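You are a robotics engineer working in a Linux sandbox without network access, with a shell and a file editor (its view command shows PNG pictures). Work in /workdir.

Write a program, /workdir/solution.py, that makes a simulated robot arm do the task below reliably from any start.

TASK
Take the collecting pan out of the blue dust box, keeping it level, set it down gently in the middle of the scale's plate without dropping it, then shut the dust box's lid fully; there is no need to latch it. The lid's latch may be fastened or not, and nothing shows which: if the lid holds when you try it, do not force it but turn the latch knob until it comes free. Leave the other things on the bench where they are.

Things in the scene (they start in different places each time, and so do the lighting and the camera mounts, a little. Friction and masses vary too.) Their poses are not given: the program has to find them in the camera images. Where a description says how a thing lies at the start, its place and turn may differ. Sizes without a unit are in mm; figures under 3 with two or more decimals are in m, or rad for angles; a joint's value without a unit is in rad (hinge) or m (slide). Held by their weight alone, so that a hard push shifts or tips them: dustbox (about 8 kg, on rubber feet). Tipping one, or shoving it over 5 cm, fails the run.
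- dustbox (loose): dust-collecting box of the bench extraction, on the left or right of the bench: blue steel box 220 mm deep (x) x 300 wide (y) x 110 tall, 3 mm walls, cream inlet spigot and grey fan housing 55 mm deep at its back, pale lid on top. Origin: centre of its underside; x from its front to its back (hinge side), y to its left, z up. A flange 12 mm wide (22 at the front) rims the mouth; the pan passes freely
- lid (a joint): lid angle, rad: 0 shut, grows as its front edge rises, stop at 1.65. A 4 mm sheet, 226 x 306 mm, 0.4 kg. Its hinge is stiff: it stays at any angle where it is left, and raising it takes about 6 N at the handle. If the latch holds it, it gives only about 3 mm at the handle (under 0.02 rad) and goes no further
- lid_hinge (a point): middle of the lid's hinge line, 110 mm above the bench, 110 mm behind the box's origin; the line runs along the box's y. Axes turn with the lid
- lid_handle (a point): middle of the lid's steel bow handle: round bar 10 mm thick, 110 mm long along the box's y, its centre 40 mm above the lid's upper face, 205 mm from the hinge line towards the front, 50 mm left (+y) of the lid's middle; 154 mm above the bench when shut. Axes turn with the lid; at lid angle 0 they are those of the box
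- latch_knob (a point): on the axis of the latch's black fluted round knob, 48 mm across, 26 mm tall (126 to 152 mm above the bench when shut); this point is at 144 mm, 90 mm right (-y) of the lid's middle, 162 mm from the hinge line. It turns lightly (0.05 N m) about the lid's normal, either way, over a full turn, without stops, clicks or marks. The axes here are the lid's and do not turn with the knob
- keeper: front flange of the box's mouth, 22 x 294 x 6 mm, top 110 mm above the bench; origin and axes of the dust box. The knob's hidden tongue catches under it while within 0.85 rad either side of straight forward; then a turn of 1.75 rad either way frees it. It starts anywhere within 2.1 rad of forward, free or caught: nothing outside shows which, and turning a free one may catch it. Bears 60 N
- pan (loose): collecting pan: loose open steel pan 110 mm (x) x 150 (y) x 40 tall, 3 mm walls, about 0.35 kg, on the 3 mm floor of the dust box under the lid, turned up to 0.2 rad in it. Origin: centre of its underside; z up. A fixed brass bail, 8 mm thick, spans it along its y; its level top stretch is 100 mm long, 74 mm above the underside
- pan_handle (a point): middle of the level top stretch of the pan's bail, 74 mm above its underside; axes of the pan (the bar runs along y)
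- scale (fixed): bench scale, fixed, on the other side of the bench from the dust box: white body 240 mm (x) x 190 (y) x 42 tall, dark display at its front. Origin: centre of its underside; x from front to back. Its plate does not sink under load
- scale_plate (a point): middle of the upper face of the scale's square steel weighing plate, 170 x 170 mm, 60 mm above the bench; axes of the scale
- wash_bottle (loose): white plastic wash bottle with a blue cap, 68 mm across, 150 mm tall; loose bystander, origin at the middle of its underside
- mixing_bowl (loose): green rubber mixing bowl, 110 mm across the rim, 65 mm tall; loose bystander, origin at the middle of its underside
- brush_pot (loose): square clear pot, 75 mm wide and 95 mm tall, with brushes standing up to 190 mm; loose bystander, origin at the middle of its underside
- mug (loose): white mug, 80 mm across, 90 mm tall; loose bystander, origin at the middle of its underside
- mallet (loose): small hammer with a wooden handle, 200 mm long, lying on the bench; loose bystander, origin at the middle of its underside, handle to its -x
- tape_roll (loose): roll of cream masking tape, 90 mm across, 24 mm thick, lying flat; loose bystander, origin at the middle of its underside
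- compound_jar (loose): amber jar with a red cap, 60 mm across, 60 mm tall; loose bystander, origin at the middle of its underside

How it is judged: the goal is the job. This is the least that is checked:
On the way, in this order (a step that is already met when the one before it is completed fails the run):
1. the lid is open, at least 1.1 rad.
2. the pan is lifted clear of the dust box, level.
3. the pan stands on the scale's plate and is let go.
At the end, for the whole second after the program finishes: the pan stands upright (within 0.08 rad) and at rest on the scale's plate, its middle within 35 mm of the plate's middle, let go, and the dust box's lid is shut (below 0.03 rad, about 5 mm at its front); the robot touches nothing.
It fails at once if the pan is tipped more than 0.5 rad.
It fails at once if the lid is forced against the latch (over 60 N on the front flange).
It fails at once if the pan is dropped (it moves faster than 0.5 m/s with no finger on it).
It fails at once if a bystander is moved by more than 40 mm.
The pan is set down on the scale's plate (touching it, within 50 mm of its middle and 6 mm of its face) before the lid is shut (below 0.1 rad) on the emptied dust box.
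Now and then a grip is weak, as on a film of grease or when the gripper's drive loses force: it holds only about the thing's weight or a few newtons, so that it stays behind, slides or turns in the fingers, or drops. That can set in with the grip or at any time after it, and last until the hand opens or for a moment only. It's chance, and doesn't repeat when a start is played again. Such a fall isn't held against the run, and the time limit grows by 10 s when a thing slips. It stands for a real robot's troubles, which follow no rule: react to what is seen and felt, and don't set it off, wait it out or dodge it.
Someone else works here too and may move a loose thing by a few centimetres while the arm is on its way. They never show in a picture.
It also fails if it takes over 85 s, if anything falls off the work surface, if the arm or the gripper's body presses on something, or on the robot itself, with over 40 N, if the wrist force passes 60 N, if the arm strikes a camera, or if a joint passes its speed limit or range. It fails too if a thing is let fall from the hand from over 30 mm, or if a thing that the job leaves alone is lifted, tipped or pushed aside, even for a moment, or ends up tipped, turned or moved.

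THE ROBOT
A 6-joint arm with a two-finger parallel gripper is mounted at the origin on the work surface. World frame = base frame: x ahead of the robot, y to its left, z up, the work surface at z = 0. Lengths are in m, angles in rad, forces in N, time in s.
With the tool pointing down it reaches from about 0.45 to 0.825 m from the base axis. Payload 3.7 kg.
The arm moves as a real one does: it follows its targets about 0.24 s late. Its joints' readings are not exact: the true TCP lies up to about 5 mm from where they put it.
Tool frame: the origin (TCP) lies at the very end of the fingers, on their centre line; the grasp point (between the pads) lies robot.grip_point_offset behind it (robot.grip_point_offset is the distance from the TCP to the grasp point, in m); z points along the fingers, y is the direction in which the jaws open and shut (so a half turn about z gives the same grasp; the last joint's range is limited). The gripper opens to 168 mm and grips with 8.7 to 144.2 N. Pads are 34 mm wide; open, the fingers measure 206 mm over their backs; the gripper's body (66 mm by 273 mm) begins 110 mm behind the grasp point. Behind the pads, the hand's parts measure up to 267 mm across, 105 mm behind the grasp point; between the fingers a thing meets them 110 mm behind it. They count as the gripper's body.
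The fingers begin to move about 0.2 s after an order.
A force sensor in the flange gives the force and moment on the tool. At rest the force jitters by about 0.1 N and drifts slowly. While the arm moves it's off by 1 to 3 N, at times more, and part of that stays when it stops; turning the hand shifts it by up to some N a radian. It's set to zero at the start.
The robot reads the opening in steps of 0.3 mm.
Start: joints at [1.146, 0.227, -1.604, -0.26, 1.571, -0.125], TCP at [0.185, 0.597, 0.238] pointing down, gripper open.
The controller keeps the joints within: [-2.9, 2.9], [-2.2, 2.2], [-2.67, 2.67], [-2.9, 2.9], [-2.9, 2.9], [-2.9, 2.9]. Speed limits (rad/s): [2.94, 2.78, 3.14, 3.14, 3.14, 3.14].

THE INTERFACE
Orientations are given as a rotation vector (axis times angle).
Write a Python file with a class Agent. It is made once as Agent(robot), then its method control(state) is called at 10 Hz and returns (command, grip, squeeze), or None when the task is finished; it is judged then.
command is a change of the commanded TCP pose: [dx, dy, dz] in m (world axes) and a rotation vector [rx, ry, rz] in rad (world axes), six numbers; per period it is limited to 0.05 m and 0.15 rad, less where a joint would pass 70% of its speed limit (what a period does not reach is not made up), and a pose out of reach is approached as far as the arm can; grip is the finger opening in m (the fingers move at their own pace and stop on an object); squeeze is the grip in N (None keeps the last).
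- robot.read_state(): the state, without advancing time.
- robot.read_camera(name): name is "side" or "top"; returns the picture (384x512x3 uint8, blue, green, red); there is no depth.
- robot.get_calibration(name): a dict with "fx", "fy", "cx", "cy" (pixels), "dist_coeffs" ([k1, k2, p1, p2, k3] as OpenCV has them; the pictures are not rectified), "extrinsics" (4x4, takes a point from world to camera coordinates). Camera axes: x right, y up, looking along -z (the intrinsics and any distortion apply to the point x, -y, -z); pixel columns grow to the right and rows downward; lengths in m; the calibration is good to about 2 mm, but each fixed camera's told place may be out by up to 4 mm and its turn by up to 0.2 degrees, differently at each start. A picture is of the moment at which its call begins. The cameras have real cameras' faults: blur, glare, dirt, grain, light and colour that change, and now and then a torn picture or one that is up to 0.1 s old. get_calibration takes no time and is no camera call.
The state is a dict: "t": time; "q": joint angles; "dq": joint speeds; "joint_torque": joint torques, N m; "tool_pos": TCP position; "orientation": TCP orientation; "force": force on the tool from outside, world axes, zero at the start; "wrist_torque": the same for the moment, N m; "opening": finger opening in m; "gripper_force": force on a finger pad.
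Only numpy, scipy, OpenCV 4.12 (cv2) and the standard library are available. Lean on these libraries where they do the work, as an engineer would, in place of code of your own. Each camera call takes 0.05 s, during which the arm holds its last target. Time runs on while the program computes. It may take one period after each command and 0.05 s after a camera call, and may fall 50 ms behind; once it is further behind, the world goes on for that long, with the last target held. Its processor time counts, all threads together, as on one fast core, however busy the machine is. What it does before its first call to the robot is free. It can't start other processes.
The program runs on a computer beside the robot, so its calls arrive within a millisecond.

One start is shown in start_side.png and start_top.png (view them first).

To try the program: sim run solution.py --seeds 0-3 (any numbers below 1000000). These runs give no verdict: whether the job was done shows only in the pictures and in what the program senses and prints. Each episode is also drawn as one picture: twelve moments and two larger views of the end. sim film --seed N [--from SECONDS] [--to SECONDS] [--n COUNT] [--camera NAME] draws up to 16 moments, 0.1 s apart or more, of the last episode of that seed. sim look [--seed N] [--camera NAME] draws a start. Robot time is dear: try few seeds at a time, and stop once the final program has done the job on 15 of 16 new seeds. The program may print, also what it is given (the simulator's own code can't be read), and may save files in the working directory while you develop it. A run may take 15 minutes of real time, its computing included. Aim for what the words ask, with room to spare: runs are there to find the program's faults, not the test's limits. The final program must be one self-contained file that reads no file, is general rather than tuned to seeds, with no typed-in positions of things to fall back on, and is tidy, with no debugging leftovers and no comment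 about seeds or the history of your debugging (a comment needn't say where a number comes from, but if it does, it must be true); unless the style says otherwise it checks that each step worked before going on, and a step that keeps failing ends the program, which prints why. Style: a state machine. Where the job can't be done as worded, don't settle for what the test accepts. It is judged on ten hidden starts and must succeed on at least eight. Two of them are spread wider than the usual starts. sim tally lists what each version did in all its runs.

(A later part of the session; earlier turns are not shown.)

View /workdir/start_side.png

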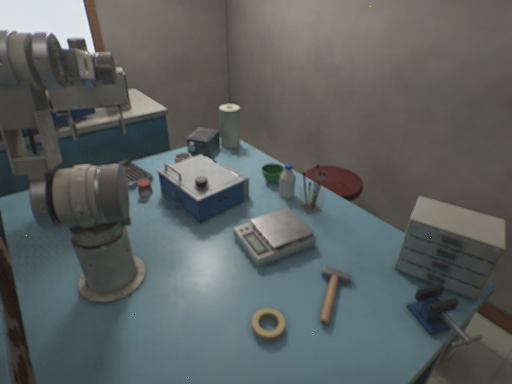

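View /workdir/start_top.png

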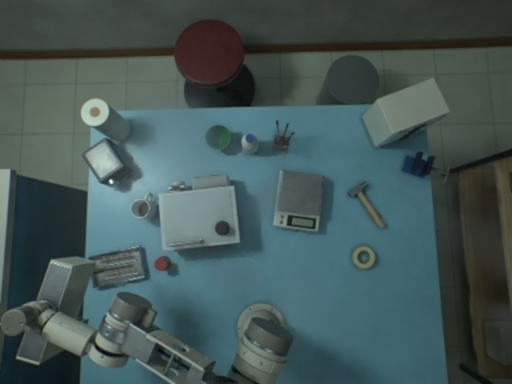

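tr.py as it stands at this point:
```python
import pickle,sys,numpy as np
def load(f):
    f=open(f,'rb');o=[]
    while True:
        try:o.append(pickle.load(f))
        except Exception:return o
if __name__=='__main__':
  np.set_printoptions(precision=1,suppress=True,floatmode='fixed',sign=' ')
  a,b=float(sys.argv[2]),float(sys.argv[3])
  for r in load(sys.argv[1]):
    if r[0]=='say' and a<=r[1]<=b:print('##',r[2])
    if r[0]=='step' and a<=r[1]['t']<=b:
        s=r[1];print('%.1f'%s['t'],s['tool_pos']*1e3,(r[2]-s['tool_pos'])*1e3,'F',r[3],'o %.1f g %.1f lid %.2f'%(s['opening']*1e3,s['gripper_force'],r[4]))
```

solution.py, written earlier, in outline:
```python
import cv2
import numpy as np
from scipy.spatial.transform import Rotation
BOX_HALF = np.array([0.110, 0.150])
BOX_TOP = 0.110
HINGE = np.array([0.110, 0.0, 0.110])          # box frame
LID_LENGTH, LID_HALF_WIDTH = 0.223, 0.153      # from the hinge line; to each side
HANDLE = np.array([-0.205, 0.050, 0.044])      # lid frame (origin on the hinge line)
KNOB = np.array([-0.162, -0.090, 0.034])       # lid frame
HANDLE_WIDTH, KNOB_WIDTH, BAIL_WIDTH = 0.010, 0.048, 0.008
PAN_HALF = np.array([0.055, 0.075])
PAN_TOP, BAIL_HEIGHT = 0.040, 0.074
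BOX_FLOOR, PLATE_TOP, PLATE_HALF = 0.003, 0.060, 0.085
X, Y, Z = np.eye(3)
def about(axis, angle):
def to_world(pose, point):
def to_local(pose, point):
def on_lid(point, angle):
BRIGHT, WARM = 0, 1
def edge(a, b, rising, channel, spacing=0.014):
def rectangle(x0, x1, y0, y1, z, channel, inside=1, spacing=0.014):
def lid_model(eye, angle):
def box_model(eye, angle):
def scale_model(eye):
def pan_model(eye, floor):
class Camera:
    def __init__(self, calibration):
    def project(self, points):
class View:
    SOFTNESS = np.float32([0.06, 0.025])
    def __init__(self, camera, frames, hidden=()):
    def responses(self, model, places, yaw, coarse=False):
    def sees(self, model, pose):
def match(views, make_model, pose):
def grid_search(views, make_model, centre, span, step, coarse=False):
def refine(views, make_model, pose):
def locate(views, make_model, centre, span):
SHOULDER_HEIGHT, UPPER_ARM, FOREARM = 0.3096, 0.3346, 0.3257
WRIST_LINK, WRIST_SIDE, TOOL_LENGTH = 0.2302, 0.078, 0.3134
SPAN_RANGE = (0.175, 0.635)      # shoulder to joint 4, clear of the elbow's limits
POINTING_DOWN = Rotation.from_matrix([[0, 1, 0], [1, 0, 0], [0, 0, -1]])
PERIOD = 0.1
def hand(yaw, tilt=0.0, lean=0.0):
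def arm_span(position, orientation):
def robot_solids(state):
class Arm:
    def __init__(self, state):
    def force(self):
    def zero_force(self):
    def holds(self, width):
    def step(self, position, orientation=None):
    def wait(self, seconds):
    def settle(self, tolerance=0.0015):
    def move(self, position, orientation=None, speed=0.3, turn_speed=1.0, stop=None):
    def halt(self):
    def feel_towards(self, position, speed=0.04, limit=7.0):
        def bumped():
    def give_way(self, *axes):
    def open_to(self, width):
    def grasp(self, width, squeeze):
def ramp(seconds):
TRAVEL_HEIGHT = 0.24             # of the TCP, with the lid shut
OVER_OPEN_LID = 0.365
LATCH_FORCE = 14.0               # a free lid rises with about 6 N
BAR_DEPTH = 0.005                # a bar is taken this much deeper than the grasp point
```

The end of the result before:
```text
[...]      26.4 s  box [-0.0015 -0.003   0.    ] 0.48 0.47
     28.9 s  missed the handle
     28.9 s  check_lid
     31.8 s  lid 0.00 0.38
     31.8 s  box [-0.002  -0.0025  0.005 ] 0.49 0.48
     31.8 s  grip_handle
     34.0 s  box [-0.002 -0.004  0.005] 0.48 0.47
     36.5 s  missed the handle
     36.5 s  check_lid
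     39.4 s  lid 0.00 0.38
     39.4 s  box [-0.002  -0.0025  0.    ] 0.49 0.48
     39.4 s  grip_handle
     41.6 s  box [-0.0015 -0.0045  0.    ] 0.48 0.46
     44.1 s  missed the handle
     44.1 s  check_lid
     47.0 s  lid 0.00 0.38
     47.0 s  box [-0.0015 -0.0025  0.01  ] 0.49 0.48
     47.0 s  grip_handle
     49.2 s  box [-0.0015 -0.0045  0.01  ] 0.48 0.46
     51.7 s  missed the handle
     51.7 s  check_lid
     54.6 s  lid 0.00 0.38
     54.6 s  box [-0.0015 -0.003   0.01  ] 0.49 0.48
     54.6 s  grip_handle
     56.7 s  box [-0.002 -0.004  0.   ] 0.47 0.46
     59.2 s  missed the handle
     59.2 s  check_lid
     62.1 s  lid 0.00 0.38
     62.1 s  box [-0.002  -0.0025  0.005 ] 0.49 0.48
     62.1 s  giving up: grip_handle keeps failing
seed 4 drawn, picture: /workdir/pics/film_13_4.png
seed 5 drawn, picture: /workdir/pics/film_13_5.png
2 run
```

```bash
cd /workdir; python3 tr.py d/r3861.pk 3 15.5; python3 - <<'E'
from tr import *
import cv2
o=[]
for f in ('d/r3861.pk','d/r5676.pk'):
    L=[r[1] for r in load(f) if r[0]=='look']
    l=L[2]
    o.append(np.hstack([cv2.resize(l['ims']['top'][0][130:290,150:370],None,fx=4,fy=4,interpolation=cv2.INTER_CUBIC),cv2.resize(l['ims']['side'][0][100:280,150:370],(782,640),interpolation=cv2.INTER_CUBIC)]))
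cv2.imwrite('m.png',np.vstack(o))
E
```

View /workdir/m.png

```text
3.0 [ 408.8   36.4  241.0] [ 30.7 -80.9  -1.1] F [ 0.7  0.1 -1.5] o 49.9 g 0.0 lid 0.00
3.1 [ 419.4    9.4  241.1] [ 23.7 -63.0  -1.1] F [ 1.0  0.0  0.7] o 49.9 g 0.0 lid 0.00
3.2 [428.6 -15.3 240.8] [ 14.5 -38.3  -7.1] F [ 1.6 -0.6 -0.4] o 49.9 g 0.0 lid 0.00
3.4 [435.3 -34.3 240.0] [  7.8 -19.3 -19.2] F [ 2.3 -0.7  0.8] o 49.9 g 0.0 lid 0.00
3.5 [439.5 -45.6 238.0] [  3.6  -8.1 -36.4] F [ 1.4 -1.8 -0.3] o 49.9 g 0.0 lid 0.00
3.5 [442.7 -50.3 233.5] [  0.4  -3.3 -44.6] F [ 1.1 -0.6  1.9] o 49.9 g 0.0 lid 0.00
3.6 [444.0 -51.9 222.5] [ -0.8  -1.8 -40.0] F [ 0.8  0.3  0.1] o 49.9 g 0.0 lid 0.00
3.8 [443.9 -52.4 208.1] [ -0.7  -1.2 -25.6] F [ 0.8  0.1  0.1] o 49.9 g 0.0 lid 0.00
3.9 [443.3 -52.5 195.7] [ -0.1  -1.1 -13.2] F [ 0.8 -0.1 -0.8] o 49.9 g 0.0 lid 0.00
4.0 [442.9 -52.5 188.3] [ 0.2 -1.1 -5.8] F [-0.0 -0.2 -0.8] o 49.9 g 0.0 lid 0.00
4.0 [443.3 -52.9 185.6] [-0.2 -0.7 -3.1] F [ 0.9 -0.2 -0.3] o 49.9 g 0.0 lid 0.00
## box [ 0.0005  0.0005 -0.005 ] 0.67 0.67
4.2 [443.6 -53.3 184.7] [-0.5 -0.4 -3.8] F [ 0.0  0.0  0.0] o 49.9 g 0.0 lid 0.00
4.3 [443.5 -53.5 183.5] [-0.4 -0.1 -6.0] F [ 0.2 -0.1 -0.2] o 49.9 g 0.0 lid 0.00
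4.5 [443.6 -53.5 182.8] [ -0.4  -0.1 -10.3] F [ 0.2  0.3  0.1] o 49.9 g 0.0 lid 0.00
4.5 [443.6 -53.5 181.0] [ -0.4  -0.1 -13.5] F [ 0.4  0.7 -0.1] o 49.9 g 0.0 lid 0.00
4.7 [443.5 -53.5 177.8] [ -0.3  -0.1 -15.3] F [ 0.7  0.5  0.1] o 49.9 g 0.0 lid 0.00
4.8 [443.3 -53.5 173.3] [ -0.2  -0.1 -15.8] F [ 0.5  0.2  0.6] o 49.9 g 0.0 lid 0.00
4.8 [443.2 -53.5 168.5] [ -0.1  -0.2 -16.0] F [ 0.4  0.5  0.4] o 49.9 g 0.0 lid 0.00
5.0 [443.2 -53.5 163.6] [ -0.0  -0.2 -16.1] F [-0.3  0.6 -0.1] o 49.9 g 0.0 lid 0.00
5.0 [443.3 -53.5 158.7] [ -0.1  -0.1 -16.2] F [ 0.4  0.8 -0.5] o 49.9 g 0.0 lid 0.00
5.2 [443.3 -53.5 153.8] [ -0.1  -0.1 -14.7] F [ 0.1  1.3 -0.3] o 49.9 g 0.0 lid 0.00
5.2 [443.3 -53.5 148.9] [ -0.1  -0.1 -11.4] F [ 0.4  0.2 -0.3] o 49.9 g 0.0 lid 0.00
5.3 [443.1 -53.4 144.2] [ 0.0 -0.2 -6.7] F [-0.1  0.1 -0.9] o 49.9 g 0.0 lid 0.00
5.5 [443.0 -53.4 140.8] [ 0.2 -0.2 -3.3] F [ 0.1  0.5 -1.0] o 49.9 g 0.0 lid 0.00
5.5 [443.0 -53.4 138.9] [ 0.1 -0.2 -1.4] F [ 0.1  0.3 -0.4] o 49.9 g 0.0 lid 0.00
5.7 [443.2 -53.5 138.4] [-0.1 -0.1 -0.9] F [ 0.4  0.5 -0.7] o 49.9 g 0.0 lid 0.00
5.8 [443.4 -53.5 138.2] [-0.2 -0.1 -0.7] F [ 0.0  0.0  0.0] o 49.9 g 0.0 lid 0.00
5.8 [443.4 -53.5 138.1] [-0.2 -0.1 -0.6] F [-0.1  0.1  0.2] o 49.9 g 0.0 lid 0.00
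6.0 [443.4 -53.5 137.9] [-0.2 -0.1 -0.4] F [-0.3 -0.1  0.1] o 49.9 g 0.0 lid 0.00
6.0 [443.3 -53.5 137.8] [-0.1 -0.1 -0.3] F [ 0.2  0.1  0.0] o 40.4 g 0.0 lid 0.00
6.2 [443.3 -53.5 137.7] [-0.1 -0.1 -0.2] F [ 0.2  0.1 -0.2] o 25.5 g 0.0 lid 0.00
6.2 [444.8 -53.7 138.8] [-0.5 -0.1 -1.3] F [ 27.7  -7.0 -11.5] o 15.8 g 14.0 lid 0.00
6.3 [444.0 -53.6 138.2] [ 0.7 -0.2 -0.7] F [ 6.7 -4.3 -2.4] o 9.7 g 14.0 lid 0.00
6.5 [443.9 -53.6 137.9] [ 1.2 -0.2 -0.4] F [ 6.4 -3.9 -1.2] o 9.7 g 14.0 lid 0.00
6.5 [444.0 -53.7 137.5] [ 0.3 -0.1 -0.0] F [-12.3   1.7  15.1] o 9.7 g 14.0 lid 0.00
6.7 [444.2 -53.7 137.4] [-1.1  0.1  0.1] F [-22.7   5.2  25.4] o 9.7 g 14.0 lid 0.00
6.8 [444.2 -53.7 137.3] [-2.3  0.2  0.2] F [-23.7   5.7  26.7] o 9.7 g 14.0 lid 0.00
6.8 [444.1 -53.7 137.4] [-3.3  0.3  0.1] F [-16.0   3.3  17.1] o 9.7 g 14.0 lid 0.00
7.0 [443.8 -53.6 137.7] [-2.0  0.1 -0.2] F [14.4 -6.1 -7.9] o 9.7 g 14.0 lid 0.00
7.0 [443.8 -53.6 138.4] [-0.8  0.0 -0.9] F [ 25.7  -6.4 -11.9] o 9.7 g 14.0 lid 0.00
7.2 [444.0 -53.6 139.1] [ 0.2 -0.1 -1.6] F [ 26.5  -6.6 -11.9] o 9.7 g 14.0 lid 0.00
7.2 [444.0 -53.6 139.1] [ 1.4 -0.2 -1.6] F [23.7 -5.3 -7.7] o 9.7 g 14.0 lid 0.00
7.3 [444.1 -53.7 138.6] [ 1.9 -0.2 -1.1] F [ 9.6 -1.3 -1.8] o 9.7 g 14.0 lid 0.00
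7.5 [443.9 -53.6 137.5] [ 2.1 -0.3  0.0] F [-1.9  0.1  3.0] o 9.7 g 14.0 lid 0.00
7.5 [444.3 -53.7 137.1] [ 0.6 -0.1  0.4] F [-27.4   7.1  28.6] o 9.7 g 14.0 lid 0.00
7.7 [444.7 -53.7 137.1] [-1.1  0.1  0.4] F [-27.1   6.7  27.5] o 10.6 g 14.0 lid 0.00
7.8 [444.7 -53.7 137.1] [-2.3  0.2  0.4] F [-27.2   6.6  27.5] o 10.6 g 14.0 lid 0.00
7.8 [444.4 -53.7 137.2] [-3.2  0.3  0.3] F [-26.8   6.2  25.3] o 10.0 g 14.0 lid 0.00
8.0 [443.9 -53.6 137.4] [-2.3  0.1  0.1] F [ 6.4 -3.1 -4.0] o 9.7 g 14.0 lid 0.00
8.1 [443.8 -53.6 138.0] [-1.0  0.0 -0.5] F [ 22.6  -5.4 -12.1] o 9.7 g 14.0 lid 0.00
8.2 [443.9 -53.6 138.8] [ 0.1 -0.1 -1.3] F [ 25.3  -6.0 -12.4] o 9.7 g 14.0 lid 0.00
8.2 [444.0 -53.6 139.0] [ 0.0 -0.1 -1.5] F [ 24.9  -5.5 -12.0] o 9.7 g 14.0 lid 0.00
8.3 [444.0 -53.6 138.7] [-0.0 -0.1 -1.2] F [13.3 -2.8 -3.5] o 9.4 g 30.0 lid 0.00
8.4 [443.9 -53.6 138.0] [ 0.1 -0.1 -0.5] F [ 7.2 -1.9 -2.2] o 9.4 g 30.0 lid 0.00
## offset [ 8.3312298e-04 -8.3591121e-05  0.0000000e+00]
## try_lid
8.6 [443.9 -53.6 137.5] [ 0.3 -0.1  1.0] F [ 4.6 -1.8 -1.5] o 9.4 g 30.0 lid 0.01
8.7 [443.9 -53.6 137.4] [ 0.6 -0.1  2.1] F [ 4.3 -1.7 -1.6] o 9.4 g 30.0 lid 0.01
8.8 [443.8 -53.6 137.5] [ 0.9 -0.2  3.1] F [ 9.2 -2.9 -8.9] o 9.4 g 30.0 lid 0.01
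8.8 [443.8 -53.6 137.7] [ 1.1 -0.2  3.9] F [ 9.4 -3.0 -8.9] o 9.4 g 30.0 lid 0.02
8.9 [443.9 -53.6 138.3] [ 1.2 -0.2  4.3] F [ 9.6 -3.3 -8.4] o 9.4 g 30.0 lid 0.03
9.1 [444.1 -53.6 139.2] [ 1.3 -0.2  4.4] F [ 8.6 -3.2 -8.6] o 9.4 g 30.0 lid 0.03
9.2 [444.3 -53.6 140.2] [ 1.3 -0.2  4.4] F [ 9.2 -2.7 -8.5] o 9.4 g 30.0 lid 0.04
9.2 [444.5 -53.7 141.2] [ 1.4 -0.2  4.5] F [ 9.2 -3.1 -8.9] o 9.4 g 30.0 lid 0.04
9.3 [444.8 -53.7 142.2] [ 1.4 -0.2  4.5] F [ 8.7 -3.3 -9.0] o 9.4 g 30.0 lid 0.04
9.4 [445.0 -53.7 143.2] [ 1.5 -0.2  4.5] F [ 9.3 -3.4 -9.1] o 9.4 g 30.0 lid 0.05
9.6 [445.2 -53.7 144.1] [ 1.5 -0.3  4.6] F [ 9.6 -3.2 -9.4] o 9.4 g 30.0 lid 0.05
9.7 [445.4 -53.7 145.1] [ 1.5 -0.3  4.6] F [ 9.9 -3.6 -9.7] o 9.4 g 30.0 lid 0.06
9.8 [445.7 -53.8 146.1] [ 1.6 -0.3  4.6] F [  9.7  -3.4 -10.2] o 9.4 g 30.0 lid 0.06
## open_lid
9.8 [445.9 -53.8 147.1] [ 3.3 -0.5  7.4] F [  9.8  -3.7 -10.6] o 9.4 g 30.0 lid 0.08
9.9 [446.2 -53.8 148.1] [ 6.5 -0.8 13.9] F [  9.8  -3.7 -11.1] o 9.4 g 30.0 lid 0.12
10.1 [446.6 -53.8 149.6] [11.0 -1.2 23.7] F [  5.4  -2.2 -10.9] o 9.4 g 30.0 lid 0.18
10.2 [447.5 -53.9 152.7] [15.1 -1.7 31.9] F [-5.4 -0.4 -7.1] o 9.4 g 30.0 lid 0.24
10.2 [449.8 -54.1 159.0] [17.9 -2.0 37.0] F [-15.4   2.3  -4.1] o 9.4 g 30.0 lid 0.30
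10.3 [454.4 -54.6 168.6] [19.2 -2.1 38.2] F [-12.8   4.1  -3.8] o 9.4 g 30.0 lid 0.36
10.4 [459.6 -55.0 179.5] [20.5 -2.3 37.9] F [-12.8   4.5  -2.4] o 9.4 g 30.0 lid 0.42
10.6 [465.0 -55.5 190.8] [22.2 -2.5 36.8] F [-13.6   4.6  -1.5] o 9.4 g 30.0 lid 0.48
10.7 [471.1 -56.1 202.4] [23.7 -2.7 34.9] F [-12.9   4.2  -0.8] o 9.4 g 30.0 lid 0.54
10.8 [477.6 -56.6 213.2] [25.5 -3.0 33.3] F [-13.7   4.6  -0.2] o 9.4 g 30.0 lid 0.60
10.8 [484.6 -57.3 223.6] [27.3 -3.2 31.6] F [-12.5   5.9   0.3] o 9.4 g 30.0 lid 0.66
10.9 [492.2 -58.0 233.6] [28.9 -3.5 29.9] F [-12.7   6.0   2.7] o 9.4 g 30.0 lid 0.71
11.1 [500.4 -58.7 243.2] [30.4 -3.7 28.0] F [-12.7   6.7   3.6] o 9.4 g 30.0 lid 0.77
11.2 [509.1 -59.5 252.3] [31.9 -3.9 25.9] F [-11.7   6.0   3.6] o 9.4 g 30.0 lid 0.83
11.2 [518.3 -60.3 260.9] [33.2 -4.1 23.8] F [-12.2   6.9   4.3] o 9.4 g 30.0 lid 0.89
11.3 [528.0 -61.2 269.0] [34.4 -4.3 21.5] F [-12.5   6.6   5.2] o 9.4 g 30.0 lid 0.95
11.4 [537.9 -62.1 276.0] [35.9 -4.6 19.2] F [-7.9  6.8  0.8] o 9.4 g 30.0 lid 1.01
11.6 [548.3 -63.1 282.3] [37.2 -4.8 16.8] F [-5.8  5.8 -2.5] o 9.4 g 30.0 lid 1.07
11.7 [559.1 -64.1 288.1] [38.3 -5.0 14.2] F [-4.7  5.9 -2.8] o 9.4 g 30.0 lid 1.13
11.8 [570.4 -65.1 293.3] [39.1 -5.2 11.5] F [-6.8  6.9  1.0] o 9.4 g 30.0 lid 1.19
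11.8 [582.1 -66.2 297.8] [39.5 -5.3  8.8] F [-6.1  6.1  1.8] o 9.4 g 30.0 lid 1.25
11.9 [594.1 -67.3 301.7] [39.8 -5.5  6.2] F [-6.6  7.1  4.1] o 9.4 g 30.0 lid 1.30
12.1 [606.3 -68.4 304.8] [39.9 -5.6  3.6] F [-6.1  6.8  5.2] o 9.4 g 30.0 lid 1.36
12.2 [618.6 -69.5 307.2] [39.9 -5.7  1.2] F [-6.8  7.8  7.8] o 9.4 g 30.0 lid 1.42
12.2 [631.0 -70.6 308.8] [39.8 -5.8 -1.2] F [-5.1  8.8  7.2] o 9.4 g 30.0 lid 1.48
12.3 [643.2 -71.8 309.5] [39.8 -5.9 -3.5] F [-4.3  7.4  7.2] o 9.4 g 30.0 lid 1.54
12.4 [655.5 -73.0 309.5] [35.7 -5.5 -4.9] F [-4.1  6.9  5.2] o 9.4 g 30.0 lid 1.58
12.6 [667.7 -74.2 308.7] [27.5 -4.7 -4.9] F [-3.4  7.0  5.5] o 9.4 g 30.0 lid 1.60
12.7 [678.8 -75.3 307.2] [16.4 -3.6 -3.4] F [-2.5  7.7  6.1] o 9.4 g 30.0 lid 1.60
12.8 [687.2 -76.1 305.5] [ 8.0 -2.8 -1.7] F [-3.2  7.1  5.7] o 9.4 g 30.0 lid 1.60
12.8 [692.0 -76.5 304.4] [ 3.2 -2.4 -0.6] F [-1.7  6.9  5.8] o 9.4 g 30.0 lid 1.60
12.9 [694.0 -76.7 304.0] [ 1.2 -2.2 -0.2] F [-3.5  6.7  3.4] o 9.4 g 30.0 lid 1.60
13.1 [694.6 -76.8 303.9] [ 0.6 -2.1 -0.0] F [-4.1  6.8  1.8] o 9.4 g 30.0 lid 1.60
13.2 [694.9 -76.8 303.8] [ 0.3 -2.1 -0.0] F [-4.0  6.6  0.6] o 9.4 g 30.0 lid 1.60
13.2 [695.1 -76.8 303.8] [ 0.2 -2.1  0.0] F [-3.9  7.0  0.8] o 9.4 g 30.0 lid 1.60
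13.3 [695.1 -76.8 303.8] [ 0.1 -2.1  0.0] F [-4.0  6.8  0.6] o 9.4 g 30.0 lid 1.60
13.4 [695.1 -76.8 303.8] [ 0.1 -2.1  0.0] F [-3.8  6.8  0.6] o 9.4 g 30.0 lid 1.60
13.6 [695.1 -76.8 303.8] [ 0.1 -2.1  0.0] F [-4.0  6.9  0.4] o 9.4 g 30.0 lid 1.60
13.7 [695.1 -76.8 303.8] [ 0.1 -2.1  0.0] F [-3.9  6.9  0.4] o 9.4 g 30.0 lid 1.60
13.8 [695.1 -76.8 303.8] [ 0.1 -2.1  0.0] F [-3.9  6.7  0.3] o 9.4 g 30.0 lid 1.60
## check_lid
13.8 [695.1 -76.8 303.8] [ 0.1 -2.1  0.0] F [-4.0  7.0  0.4] o 9.4 g 30.0 lid 1.60
13.9 [695.1 -76.8 303.8] [ 0.1 -2.1  0.0] F [-4.1  7.2  0.6] o 9.4 g 30.0 lid 1.60
14.1 [695.1 -76.8 303.8] [ 0.1 -2.1  0.0] F [-3.9  6.8  0.4] o 9.4 g 30.0 lid 1.60
14.2 [695.1 -78.1 304.1] [ 0.1 -0.8 -0.3] F [-0.1 -0.1  0.2] o 18.2 g 0.0 lid 1.60
14.2 [695.1 -78.1 304.2] [ 0.1 -0.8  3.4] F [ 0.0  0.1 -0.1] o 21.6 g 0.0 lid 1.60
14.3 [695.2 -78.2 304.1] [-0.0 -0.7 11.0] F [-0.2  0.2 -0.5] o 21.9 g 0.0 lid 1.60
14.4 [695.5 -78.5 305.3] [-0.3 -0.4 21.0] F [ 0.3 -0.4 -0.5] o 21.9 g 0.0 lid 1.60
14.6 [695.3 -78.6 308.8] [-0.1 -0.3 28.8] F [ 0.2 -0.2 -0.7] o 21.9 g 0.0 lid 1.60
14.7 [695.3 -78.7 315.8] [-0.1 -0.2 29.3] F [ 0.2  0.2 -0.7] o 21.9 g 0.0 lid 1.60
14.8 [695.6 -78.8 325.4] [-0.4 -0.1 23.4] F [ 0.3 -0.7 -0.4] o 21.9 g 0.0 lid 1.60
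14.8 [696.0 -78.9 335.0] [-0.8 -0.0 19.2] F [-0.0 -0.7  0.1] o 21.9 g 0.0 lid 1.60
14.9 [696.0 -78.9 342.2] [-0.8 -0.0 17.4] F [ 0.1 -0.6 -0.2] o 21.9 g 0.0 lid 1.60
15.1 [695.5 -78.8 347.4] [-0.3 -0.1 17.6] F [ 0.2 -1.0 -0.5] o 21.9 g 0.0 lid 1.60
15.2 [695.4 -78.8 352.7] [-5.5  7.8 12.3] F [ 0.0 -0.3 -0.9] o 21.9 g 0.0 lid 1.60
15.2 [695.4 -78.8 358.1] [-16.3  23.8   6.9] F [ 0.8 -0.6  0.0] o 21.9 g 0.0 lid 1.60
15.3 [694.0 -77.6 360.8] [-31.0  46.5   4.2] F [ 1.2 -2.6 -0.2] o 21.9 g 0.0 lid 1.60
15.4 [688.4 -70.1 361.2] [-41.5  62.9   3.8] F [ 1.2 -1.8  0.3] o 21.9 g 0.0 lid 1.60
```

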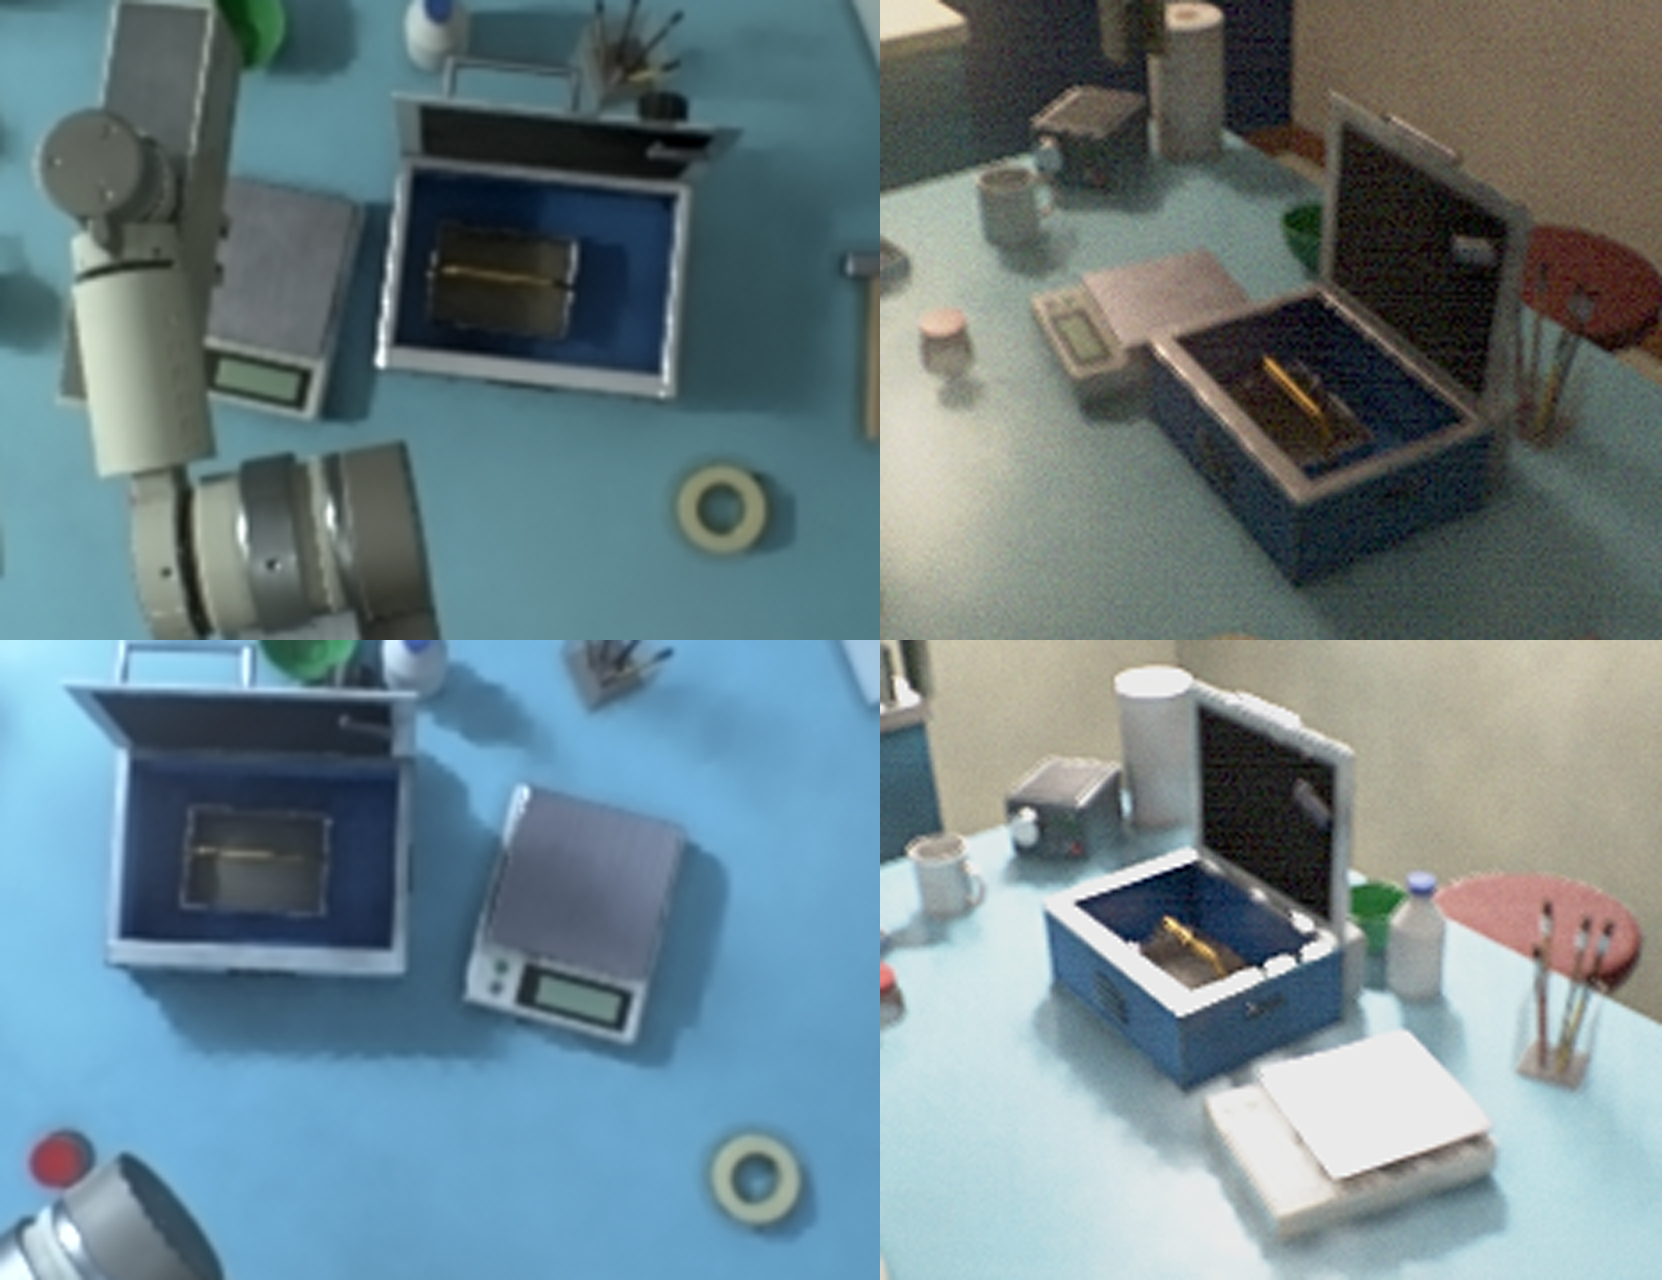

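```bash
cd /workdir; cp d/r3861.pk d/a4.pk; cp d/r5676.pk d/a5.pk; cat > v2.py <<'E'
from tr import *
from solution import *
def views(cal,l,mask=True):
    V=[]
    for n in ('top','side'):
        c=Camera(cal[n]);c.eye=l['eyes'][n].copy();V.append(View(c,l['ims'][n],robot_solids(l['state']) if mask else ()))
    return V
def rect(v,fn):
    a=np.arange(.18,-.18,-.0008);A,B=np.meshgrid(a,a,indexing='ij')
    uv=v.camera.project(fn(A.ravel(),B.ravel())).reshape(*A.shape,2).astype('f4')
    i=cv2.remap(v.picture,uv[...,0],uv[...,1],cv2.INTER_CUBIC)*1.4
    for k in range(-150,151,50):
        for l in range(-150,151,50): cv2.circle(i,(int((180+k)*1.25),int((180+l)*1.25)),1,(0,0,255),-1)
    return i
if __name__=='__main__':
  o=[]
  for f in ('d/a4.pk','d/a5.pk'):
    R=load(f);L=[r[1] for r in R if r[0]=='look'];l=L[2];V=views(R[0][1],l);b=l['box']
    o.append(np.hstack([rect(V[0],lambda a,c:to_world(b,np.c_[a,c,0*a+.11])),rect(V[0],lambda a,c:to_world(b,np.c_[a,c,0*a+.043])),rect(V[1],lambda a,c:to_world(b,np.c_[a,c,0*a+.077])),rect(V[1],lambda a,c:to_world(b,on_lid(np.c_[-.11-a,c,0*a],1.6)))]))
  m=[]
  for k in (1,2):
    for v in views(R[0][1],L[k]): m.append(cv2.resize(v.picture*(.5+.5*v.free[...,None]),(450,338)))
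  o.append(np.hstack(m))
  cv2.imwrite('m.png',np.clip(np.vstack(o),0,255).astype('u1'))
E
python3 v2.py
```

View /workdir/m.png

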